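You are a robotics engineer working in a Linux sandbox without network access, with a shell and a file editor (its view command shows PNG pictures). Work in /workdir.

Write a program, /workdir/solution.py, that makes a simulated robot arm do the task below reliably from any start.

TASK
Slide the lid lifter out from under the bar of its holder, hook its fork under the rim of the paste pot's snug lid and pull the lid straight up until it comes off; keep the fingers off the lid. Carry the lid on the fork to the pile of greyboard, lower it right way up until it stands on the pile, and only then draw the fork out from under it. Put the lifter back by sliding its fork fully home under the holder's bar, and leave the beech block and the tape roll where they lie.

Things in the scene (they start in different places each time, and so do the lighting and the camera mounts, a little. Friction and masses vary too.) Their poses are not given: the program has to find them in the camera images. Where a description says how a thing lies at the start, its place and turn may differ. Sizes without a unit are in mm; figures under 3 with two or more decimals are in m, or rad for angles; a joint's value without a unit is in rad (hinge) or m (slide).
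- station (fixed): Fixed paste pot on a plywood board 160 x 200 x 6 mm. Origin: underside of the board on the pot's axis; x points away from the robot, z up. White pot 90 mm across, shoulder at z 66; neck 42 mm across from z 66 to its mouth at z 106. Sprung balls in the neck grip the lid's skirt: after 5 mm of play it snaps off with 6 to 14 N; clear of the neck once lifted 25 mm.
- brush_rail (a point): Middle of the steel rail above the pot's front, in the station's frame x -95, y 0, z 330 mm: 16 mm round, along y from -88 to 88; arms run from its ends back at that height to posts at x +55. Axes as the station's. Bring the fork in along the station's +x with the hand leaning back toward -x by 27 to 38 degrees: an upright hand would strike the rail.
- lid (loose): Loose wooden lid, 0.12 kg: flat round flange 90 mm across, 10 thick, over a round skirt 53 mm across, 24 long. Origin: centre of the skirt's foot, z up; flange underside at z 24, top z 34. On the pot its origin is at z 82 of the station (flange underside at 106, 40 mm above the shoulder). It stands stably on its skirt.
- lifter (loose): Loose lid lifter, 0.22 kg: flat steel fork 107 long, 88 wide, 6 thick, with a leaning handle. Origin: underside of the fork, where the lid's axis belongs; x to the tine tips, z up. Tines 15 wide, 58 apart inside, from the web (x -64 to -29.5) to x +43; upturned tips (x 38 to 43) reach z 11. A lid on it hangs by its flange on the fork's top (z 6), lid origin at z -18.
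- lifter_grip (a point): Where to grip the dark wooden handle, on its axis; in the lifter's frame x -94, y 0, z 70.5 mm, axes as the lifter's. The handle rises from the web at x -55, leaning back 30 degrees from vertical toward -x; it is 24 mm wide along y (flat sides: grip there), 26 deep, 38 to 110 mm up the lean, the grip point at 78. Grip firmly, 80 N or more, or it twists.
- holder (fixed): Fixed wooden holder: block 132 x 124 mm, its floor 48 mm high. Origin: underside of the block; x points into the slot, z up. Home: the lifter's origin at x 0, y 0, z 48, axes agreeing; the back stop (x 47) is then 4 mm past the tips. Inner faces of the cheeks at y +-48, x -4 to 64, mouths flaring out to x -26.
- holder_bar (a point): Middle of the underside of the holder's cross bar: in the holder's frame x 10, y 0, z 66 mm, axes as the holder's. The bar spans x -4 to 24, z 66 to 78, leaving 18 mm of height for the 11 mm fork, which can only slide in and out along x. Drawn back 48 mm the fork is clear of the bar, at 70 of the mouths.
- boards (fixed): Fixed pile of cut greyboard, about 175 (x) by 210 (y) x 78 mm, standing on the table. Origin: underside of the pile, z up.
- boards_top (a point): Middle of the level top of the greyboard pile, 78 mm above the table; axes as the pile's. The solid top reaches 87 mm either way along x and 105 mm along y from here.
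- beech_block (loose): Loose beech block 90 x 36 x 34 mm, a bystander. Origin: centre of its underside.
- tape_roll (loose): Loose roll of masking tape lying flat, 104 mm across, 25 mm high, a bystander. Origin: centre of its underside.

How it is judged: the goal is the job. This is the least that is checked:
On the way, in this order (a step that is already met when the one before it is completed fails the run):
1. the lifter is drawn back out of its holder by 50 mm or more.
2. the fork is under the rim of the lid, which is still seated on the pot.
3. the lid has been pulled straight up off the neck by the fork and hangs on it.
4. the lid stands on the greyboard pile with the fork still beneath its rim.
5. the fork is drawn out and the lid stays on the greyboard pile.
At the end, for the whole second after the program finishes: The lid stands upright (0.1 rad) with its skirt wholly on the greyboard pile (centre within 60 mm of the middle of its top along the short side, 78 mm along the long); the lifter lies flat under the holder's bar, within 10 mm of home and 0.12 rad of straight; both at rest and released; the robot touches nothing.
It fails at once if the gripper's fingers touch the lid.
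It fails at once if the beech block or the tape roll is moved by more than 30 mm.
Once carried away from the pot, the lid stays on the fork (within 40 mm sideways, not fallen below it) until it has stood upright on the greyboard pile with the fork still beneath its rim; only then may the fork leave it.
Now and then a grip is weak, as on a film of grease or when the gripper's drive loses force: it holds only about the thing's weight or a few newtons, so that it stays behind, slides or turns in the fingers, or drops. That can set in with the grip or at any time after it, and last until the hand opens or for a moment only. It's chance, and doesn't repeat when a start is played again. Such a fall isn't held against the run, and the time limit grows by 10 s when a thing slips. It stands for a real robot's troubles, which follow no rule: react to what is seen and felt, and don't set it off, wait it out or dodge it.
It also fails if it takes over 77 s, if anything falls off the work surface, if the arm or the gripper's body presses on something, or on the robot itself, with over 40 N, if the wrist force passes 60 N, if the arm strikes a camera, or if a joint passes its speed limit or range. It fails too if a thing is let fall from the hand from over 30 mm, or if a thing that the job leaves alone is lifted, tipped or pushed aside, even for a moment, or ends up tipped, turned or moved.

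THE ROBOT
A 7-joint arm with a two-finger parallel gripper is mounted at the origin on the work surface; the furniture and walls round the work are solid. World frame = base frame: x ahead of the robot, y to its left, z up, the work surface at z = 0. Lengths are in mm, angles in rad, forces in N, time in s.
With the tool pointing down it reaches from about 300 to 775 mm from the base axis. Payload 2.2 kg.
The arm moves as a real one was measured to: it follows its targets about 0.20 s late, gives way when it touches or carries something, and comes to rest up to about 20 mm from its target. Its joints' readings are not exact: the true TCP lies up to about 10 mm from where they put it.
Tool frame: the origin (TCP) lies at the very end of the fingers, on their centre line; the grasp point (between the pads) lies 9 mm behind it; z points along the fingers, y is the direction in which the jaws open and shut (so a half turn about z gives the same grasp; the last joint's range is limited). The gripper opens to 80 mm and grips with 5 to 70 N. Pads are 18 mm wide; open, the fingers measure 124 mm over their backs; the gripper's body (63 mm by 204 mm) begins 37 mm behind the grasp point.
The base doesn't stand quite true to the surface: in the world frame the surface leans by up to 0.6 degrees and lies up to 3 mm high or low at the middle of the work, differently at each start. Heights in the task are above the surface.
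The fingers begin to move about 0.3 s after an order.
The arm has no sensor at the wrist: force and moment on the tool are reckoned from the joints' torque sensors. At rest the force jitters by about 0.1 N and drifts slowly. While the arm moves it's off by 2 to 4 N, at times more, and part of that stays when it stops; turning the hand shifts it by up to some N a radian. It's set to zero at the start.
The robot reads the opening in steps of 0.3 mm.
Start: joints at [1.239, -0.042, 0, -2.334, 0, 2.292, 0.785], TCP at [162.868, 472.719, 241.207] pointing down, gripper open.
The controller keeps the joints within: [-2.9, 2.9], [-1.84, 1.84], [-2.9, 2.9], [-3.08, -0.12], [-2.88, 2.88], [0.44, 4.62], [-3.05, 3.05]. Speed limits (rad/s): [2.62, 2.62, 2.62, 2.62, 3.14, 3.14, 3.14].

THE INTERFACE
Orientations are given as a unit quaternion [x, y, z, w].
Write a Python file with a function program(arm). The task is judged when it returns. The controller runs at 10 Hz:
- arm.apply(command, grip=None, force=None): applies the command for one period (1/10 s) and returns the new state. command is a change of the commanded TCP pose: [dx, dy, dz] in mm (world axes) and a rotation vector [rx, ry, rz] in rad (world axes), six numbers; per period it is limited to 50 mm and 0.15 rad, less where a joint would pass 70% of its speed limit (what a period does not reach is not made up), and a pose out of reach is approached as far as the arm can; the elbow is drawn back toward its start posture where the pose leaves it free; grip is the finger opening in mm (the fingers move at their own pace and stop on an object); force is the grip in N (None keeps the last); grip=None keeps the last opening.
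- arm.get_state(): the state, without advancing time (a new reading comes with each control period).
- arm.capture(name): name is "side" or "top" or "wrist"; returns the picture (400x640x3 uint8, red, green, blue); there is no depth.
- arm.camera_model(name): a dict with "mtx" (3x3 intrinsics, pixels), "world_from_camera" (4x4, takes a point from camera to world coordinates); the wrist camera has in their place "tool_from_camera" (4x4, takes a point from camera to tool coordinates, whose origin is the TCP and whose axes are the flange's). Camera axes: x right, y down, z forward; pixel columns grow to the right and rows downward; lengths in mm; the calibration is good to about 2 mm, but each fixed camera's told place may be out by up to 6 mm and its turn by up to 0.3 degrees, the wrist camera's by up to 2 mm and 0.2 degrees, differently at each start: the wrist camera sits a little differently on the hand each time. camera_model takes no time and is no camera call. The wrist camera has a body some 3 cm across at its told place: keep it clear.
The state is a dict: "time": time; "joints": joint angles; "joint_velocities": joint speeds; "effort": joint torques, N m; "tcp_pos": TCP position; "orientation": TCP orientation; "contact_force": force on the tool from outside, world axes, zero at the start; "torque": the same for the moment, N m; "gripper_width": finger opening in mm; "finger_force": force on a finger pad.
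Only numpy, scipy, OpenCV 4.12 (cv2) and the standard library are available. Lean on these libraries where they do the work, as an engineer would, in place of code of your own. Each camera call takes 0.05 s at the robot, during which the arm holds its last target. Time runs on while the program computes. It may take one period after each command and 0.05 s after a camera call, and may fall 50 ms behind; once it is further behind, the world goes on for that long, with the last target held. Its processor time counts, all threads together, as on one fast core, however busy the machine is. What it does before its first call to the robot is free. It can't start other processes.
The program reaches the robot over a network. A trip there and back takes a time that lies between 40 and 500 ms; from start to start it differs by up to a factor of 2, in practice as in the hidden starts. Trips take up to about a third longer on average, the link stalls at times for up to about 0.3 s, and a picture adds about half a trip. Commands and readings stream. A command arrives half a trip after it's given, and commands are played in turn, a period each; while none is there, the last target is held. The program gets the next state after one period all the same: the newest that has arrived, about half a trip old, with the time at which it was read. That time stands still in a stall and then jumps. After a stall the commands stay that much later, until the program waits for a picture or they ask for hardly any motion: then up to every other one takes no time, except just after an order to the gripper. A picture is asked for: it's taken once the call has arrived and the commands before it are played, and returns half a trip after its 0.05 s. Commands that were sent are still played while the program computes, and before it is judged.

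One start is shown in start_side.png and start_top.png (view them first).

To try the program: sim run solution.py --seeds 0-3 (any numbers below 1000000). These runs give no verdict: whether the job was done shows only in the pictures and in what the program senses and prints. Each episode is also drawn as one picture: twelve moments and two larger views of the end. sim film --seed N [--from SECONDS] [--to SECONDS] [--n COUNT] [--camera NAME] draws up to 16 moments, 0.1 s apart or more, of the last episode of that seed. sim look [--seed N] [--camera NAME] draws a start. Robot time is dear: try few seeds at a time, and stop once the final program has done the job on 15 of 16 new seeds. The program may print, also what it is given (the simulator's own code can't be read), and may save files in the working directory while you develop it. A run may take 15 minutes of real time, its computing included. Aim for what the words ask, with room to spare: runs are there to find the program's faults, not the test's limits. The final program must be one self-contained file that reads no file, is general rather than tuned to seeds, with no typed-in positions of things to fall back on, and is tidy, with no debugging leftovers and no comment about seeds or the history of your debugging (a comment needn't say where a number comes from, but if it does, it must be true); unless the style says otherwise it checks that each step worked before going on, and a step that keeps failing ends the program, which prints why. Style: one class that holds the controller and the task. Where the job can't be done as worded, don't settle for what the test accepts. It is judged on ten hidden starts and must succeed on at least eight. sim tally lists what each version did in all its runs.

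View /workdir/start_side.png

View /workdir/start_top.png

```bash
cd /workdir; ls -la; sim --help; sim run --help; sim look --help; sim film --help; nproc; python3 -V
```

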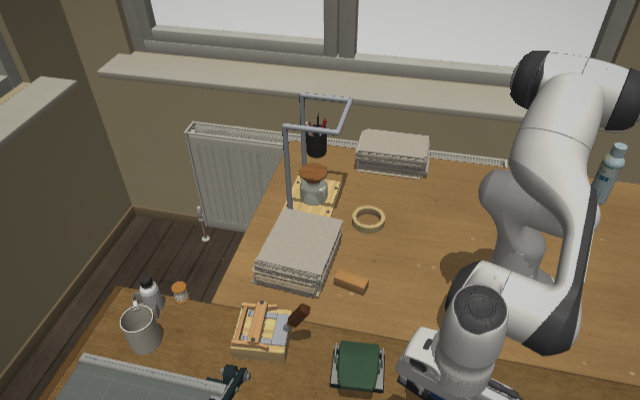

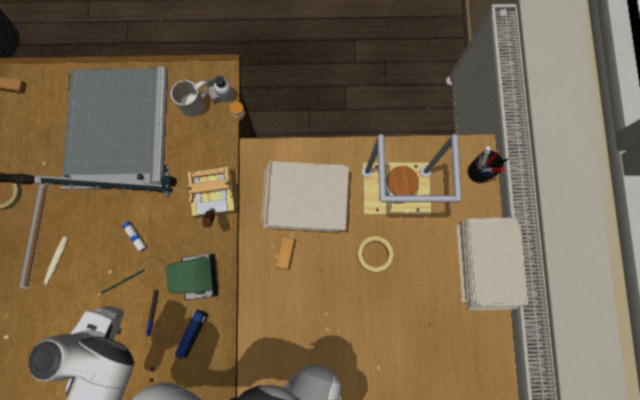

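```text
total 672
drwxr-xr-x  3 agent agent   4096 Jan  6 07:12 .
drwxr-xr-x 23 root  root    4096 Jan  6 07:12 ..
drwxr-xr-x  2 agent agent   4096 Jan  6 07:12 pics
-rw-r--r--  1 agent agent 286159 Jan  1  1970 start_side.png
-rw-r--r--  1 agent agent 389046 Jan  1  1970 start_top.png
usage: sim [-h] {run,look,film,tally} ...

positional arguments:
  {run,look,film,tally}

options:
  -h, --help            show this help message and exit
usage: sim run [-h] [--seeds SEEDS] [--film] program

positional arguments:
  program

options:
  -h, --help     show this help message and exit
  --seeds SEEDS
  --film
usage: sim look [-h] [--seed SEED] [--camera CAMERA]

options:
  -h, --help       show this help message and exit
  --seed SEED
  --camera CAMERA
usage: sim film [-h] [--seed SEED] [--from START] [--to STOP] [--n N]
                [--camera CAMERA]

options:
  -h, --help       show this help message and exit
  --seed SEED
  --from START
  --to STOP
  --n N
  --camera CAMERA
4
Python 3.13.15
```

```bash
cd /workdir; for s in 0 1 2 3 4 5; do sim look --seed $s; done; sim look --seed 0 --camera wrist; ls pics; sim tally; python3 -c "import cv2,scipy,numpy;print(cv2.__version__,scipy.__version__,numpy.__version__)"; pip list 2>/dev/null
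```

```text
picture: /workdir/pics/look_1.png
picture: /workdir/pics/look_2.png
picture: /workdir/pics/look_3.png
picture: /workdir/pics/look_4.png
picture: /workdir/pics/look_5.png
picture: /workdir/pics/look_6.png
picture: /workdir/pics/look_7.png
look_1.png
look_2.png
look_3.png
look_4.png
look_5.png
look_6.png
look_7.png
no runs yet
4.12.0 1.16.1 2.3.5
```

```bash
cd /workdir; python3 -c "
import cv2
for i in range(1,8): print(cv2.imread(f'pics/look_{i}.png').shape)"
```

View /workdir/pics/look_1.png

View /workdir/pics/look_7.png

```text
(400, 640, 3)
(400, 640, 3)
(400, 640, 3)
(400, 640, 3)
(400, 640, 3)
(400, 640, 3)
(400, 640, 3)
```

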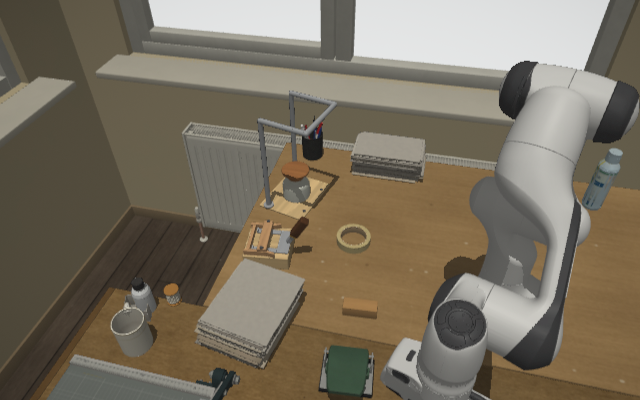

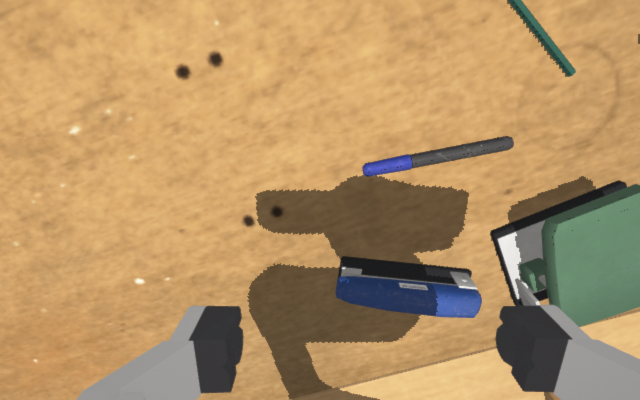

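```bash
cd /workdir; mkdir -p d; cat > probe.py <<'E'
import numpy as np, cv2, pickle, time, os
def program(arm):
    s=arm.get_state()
    print(s)
    d={'state':s}
    for n in ('top','side','wrist'):
        d[n]=arm.capture(n); d[n+'_m']=arm.camera_model(n); print(n,d[n+'_m'], arm.get_state()['time'])
    k=len(os.listdir('d'))
    pickle.dump(d,open(f'd/p{k}.pkl','wb'))
E
sim run probe.py --seeds 0-0; ls d; for s in 1 2 3 4 5 6 7 8 9 10 11 12; do sim look --seed $s --camera top; done
```

```text
seed 0: ran (1.95 s)
  peaks (forces smoothed over 0.04 s; joint_speed as a share of its limit): {'wrist_N': 0.04, 'joint_speed': 0.0}
  printed:
    {'time': 0.0, 'joints': array([ 1.23887222e+00, -3.57773445e-02,  1.53265030e-04, -2.33772681e+00,
           -2.00359666e-07,  2.29200629e+00,  7.85452231e-01]), 'joint_velocities': array([-7.93188636e-04, -5.88383161e-04, -9.54310149e-04, -3.02293709e-05,
            5.66872393e-04,  1.44047795e-03,  1.44605364e-04]), 'effort': array([-6.03470137e-02, -2.81900070e+01, -8.24757378e-02,  2.16320453e+01,
            4.62851867e-01,  2.58666366e+00, -3.75565246e-03]), 'tcp_pos': array([162.17520202, 470.74708625, 236.69029764]), 'orientation': array([ 0.81416744,  0.58060887, -0.00404595,  0.00288909]), 'contact_force': array([0., 0., 0.]), 'torque': array([-0.00181094, -0.00117138, -0.00272394]), 'finger_force': 0.0, 'gripper_width': 80.6}
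    top {'mtx': array([[509.1462154 ,   0.        , 313.40571357],
           [  0.        , 509.1462154 , 204.17474146],
           [  0.        ,   0.        ,   1.        ]]), 'world_from_camera': array([[ 2.57250426e-03, -9.80877084e-01,  1.94611222e-01,
             2.65650721e+02],
           [-9.99991837e-01, -1.91691785e-03,  3.55695043e-03,
            -3.36142831e+01],
           [-3.11587744e-03, -1.94618784e-01, -9.80874008e-01,
             1.49368667e+03],
           [ 0.00000000e+00,  0.00000000e+00,  0.00000000e+00,
             1.00000000e+00]])} 0.1583
    side {'mtx': array([[493.66677534,   0.        , 316.41113502],
           [  0.        , 493.66677534, 200.05971323],
           [  0.        ,   0.        ,   1.        ]]), 'world_from_camera': array([[-9.69672042e-01, -1.55470558e-01,  1.88586949e-01,
             2.50600925e+02],
           [-2.44157152e-01,  6.51249004e-01, -7.18513758e-01,
             8.97180176e+02],
           [-1.11093276e-02, -7.42767555e-01, -6.69457200e-01,
             1.09265967e+03],
           [ 0.00000000e+00,  0.00000000e+00,  0.00000000e+00,
             1.00000000e+00]])} 0.375
    wrist {'mtx': array([[351.98779826,   0.        , 321.44928618],
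           [  0.        , 351.98779826, 202.49032677],
           [  0.        ,   0.        ,   1.        ]]), 'tool_from_camera': array([[-1.24191040e-04, -9.44608459e-01, -3.28199395e-01,
             7.09084849e+01],
           [ 9.99999988e-01, -1.45972515e-04,  4.17302219e-05,
            -1.46636142e+01],
           [-8.73268118e-05, -3.28199386e-01,  9.44608467e-01,
            -9.21327553e+01],
           [ 0.00000000e+00,  0.00000000e+00,  0.00000000e+00,
             1.00000000e+00]])} 0.575
1 run
p0.pkl
picture: /workdir/pics/look_8.png
picture: /workdir/pics/look_9.png
picture: /workdir/pics/look_10.png
picture: /workdir/pics/look_11.png
picture: /workdir/pics/look_12.png
picture: /workdir/pics/look_13.png
picture: /workdir/pics/look_14.png
picture: /workdir/pics/look_15.png
picture: /workdir/pics/look_16.png
picture: /workdir/pics/look_17.png
picture: /workdir/pics/look_18.png
picture: /workdir/pics/look_19.png
```

```bash
cd /workdir; python3 -c "
import cv2,numpy as np
ims=[cv2.imread(f'pics/look_{i}.png')[90:340,130:560] for i in range(8,20)]
m=np.vstack([np.hstack(ims[i:i+3]) for i in range(0,12,3)])
cv2.imwrite('m.png',cv2.resize(m,None,fx=1.4,fy=1.4,interpolation=cv2.INTER_CUBIC))
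a=cv2.imread('start_top.png')[120:290,160:500]
b=cv2.imread('start_side.png')[80:380,200:420]
cv2.imwrite('a.png',cv2.resize(a,None,fx=4,fy=4,interpolation=cv2.INTER_CUBIC))
cv2.imwrite('b.png',cv2.resize(b,None,fx=4,fy=4,interpolation=cv2.INTER_CUBIC))
"; ls pics
```

View /workdir/m.png

View /workdir/a.png

View /workdir/b.png

```text
look_1.png
look_10.png
look_11.png
look_12.png
look_13.png
look_14.png
look_15.png
look_16.png
look_17.png
look_18.png
look_19.png
look_2.png
look_3.png
look_4.png
look_5.png
look_6.png
look_7.png
look_8.png
look_9.png
```

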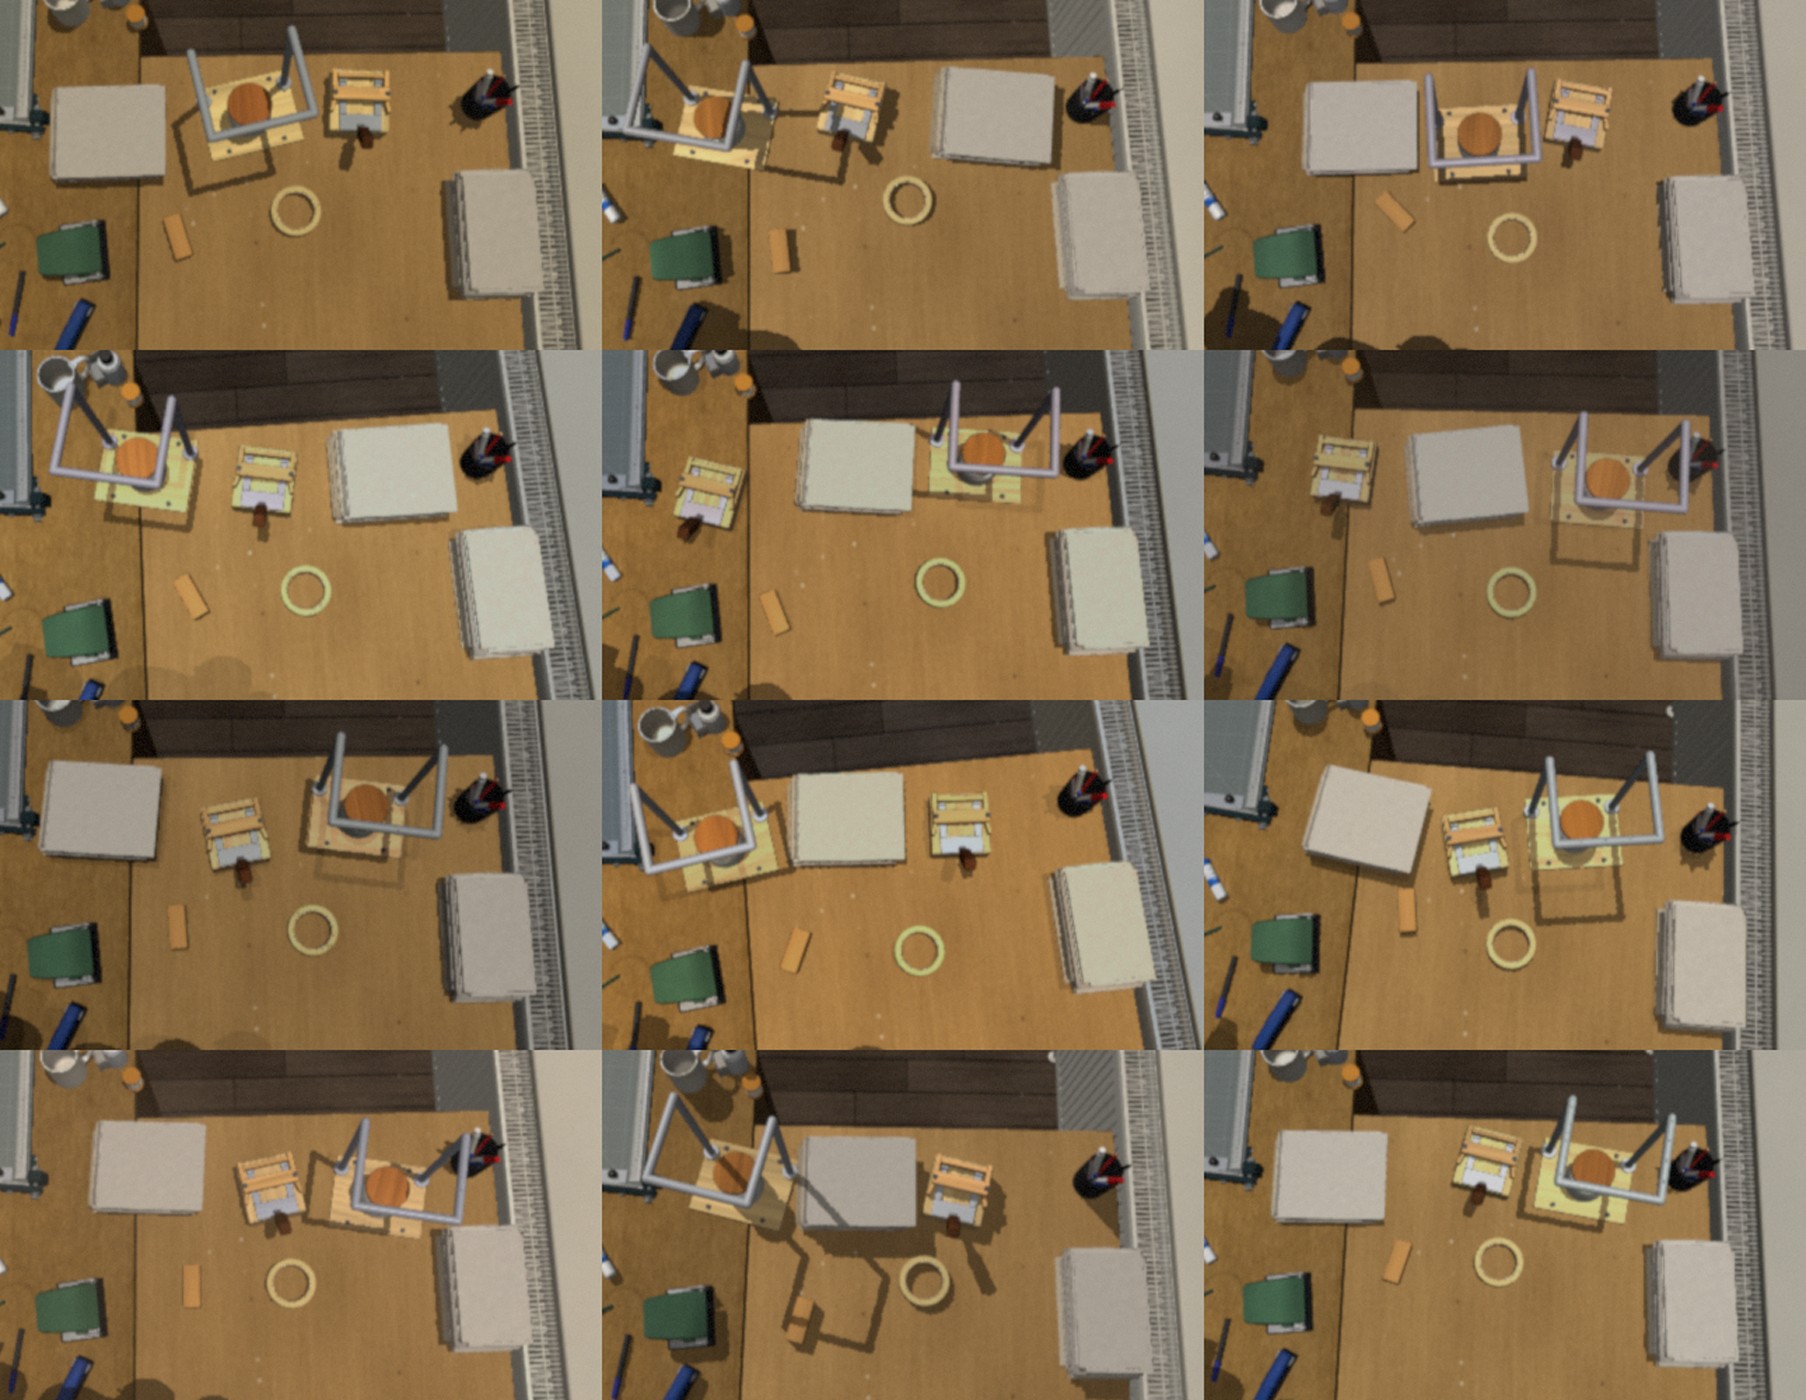

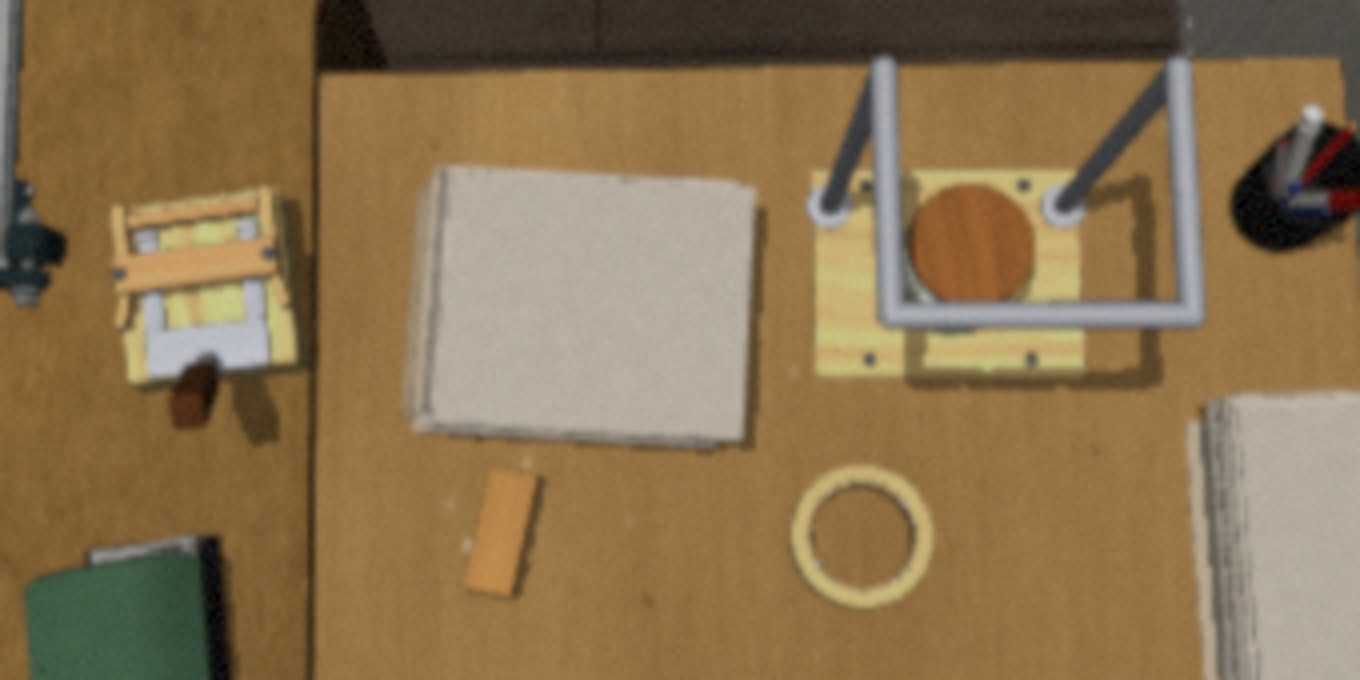

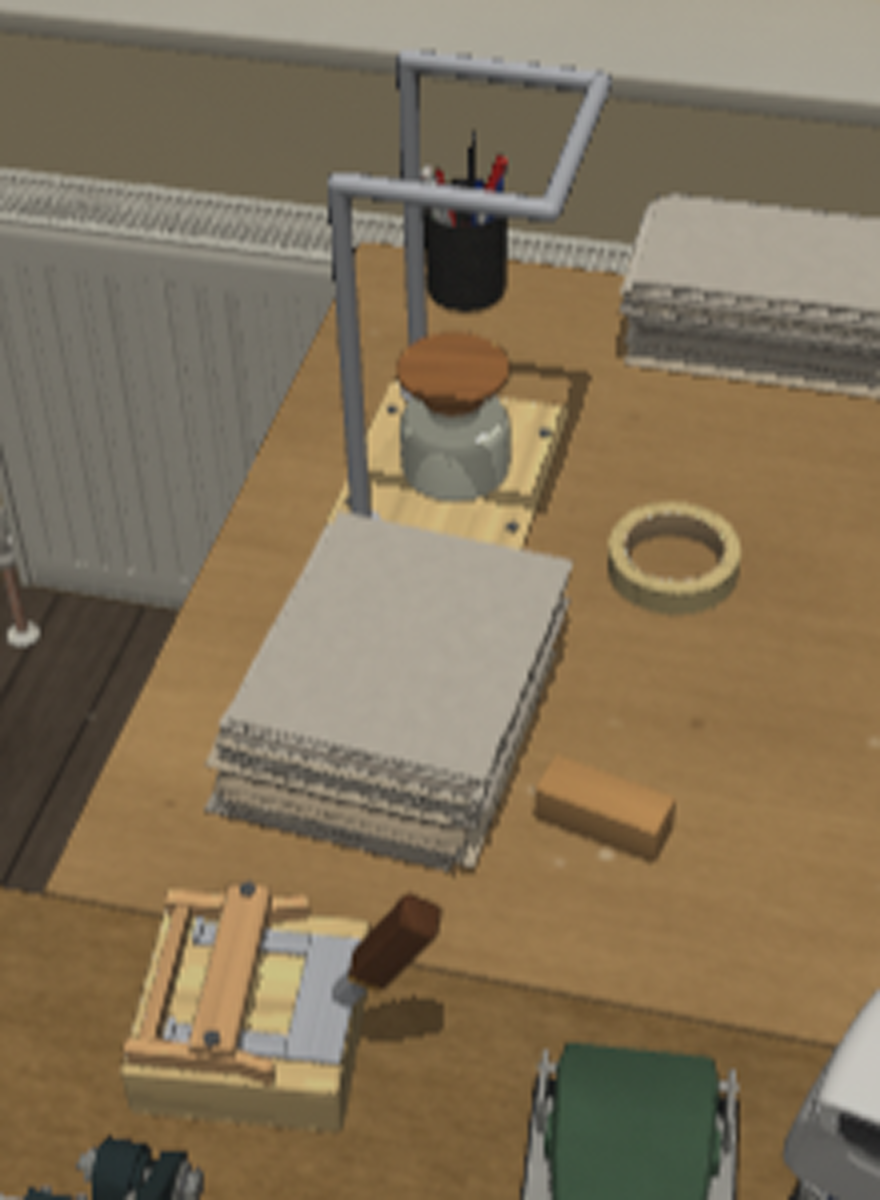

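```bash
cd /workdir; cat > u.py <<'E'
import numpy as np, cv2, pickle
def bp(m,uv,z):
    T=m['world_from_camera'];d=T[:3,:3]@np.linalg.solve(m['mtx'],[uv[0],uv[1],1]);return T[:3,3]+d*(z-T[2,3])/d[2]
def ortho(im,m,z,x0=250,x1=800,y0=-550,y1=500,s=1.):
    xs=np.arange(x1,x0,-s);ys=np.arange(y1,y0,-s);Y,X=np.meshgrid(ys,xs)
    P=np.stack([X,Y,np.full_like(X,z),np.ones_like(X)],-1)@np.linalg.inv(m['world_from_camera']).T
    p=P[...,:3]@m['mtx'].T;p=(p[...,:2]/p[...,2:]).astype(np.float32)
    return cv2.remap(im,p[...,0],p[...,1],cv2.INTER_CUBIC)
E
python3 -c "
from u import *
d=pickle.load(open('d/p0.pkl','rb'))
cv2.imwrite('a.png',np.vstack([ortho(d[n],d[n+'_m'],54.)[...,::-1] for n in ('top','side')]))"
```

View /workdir/a.png

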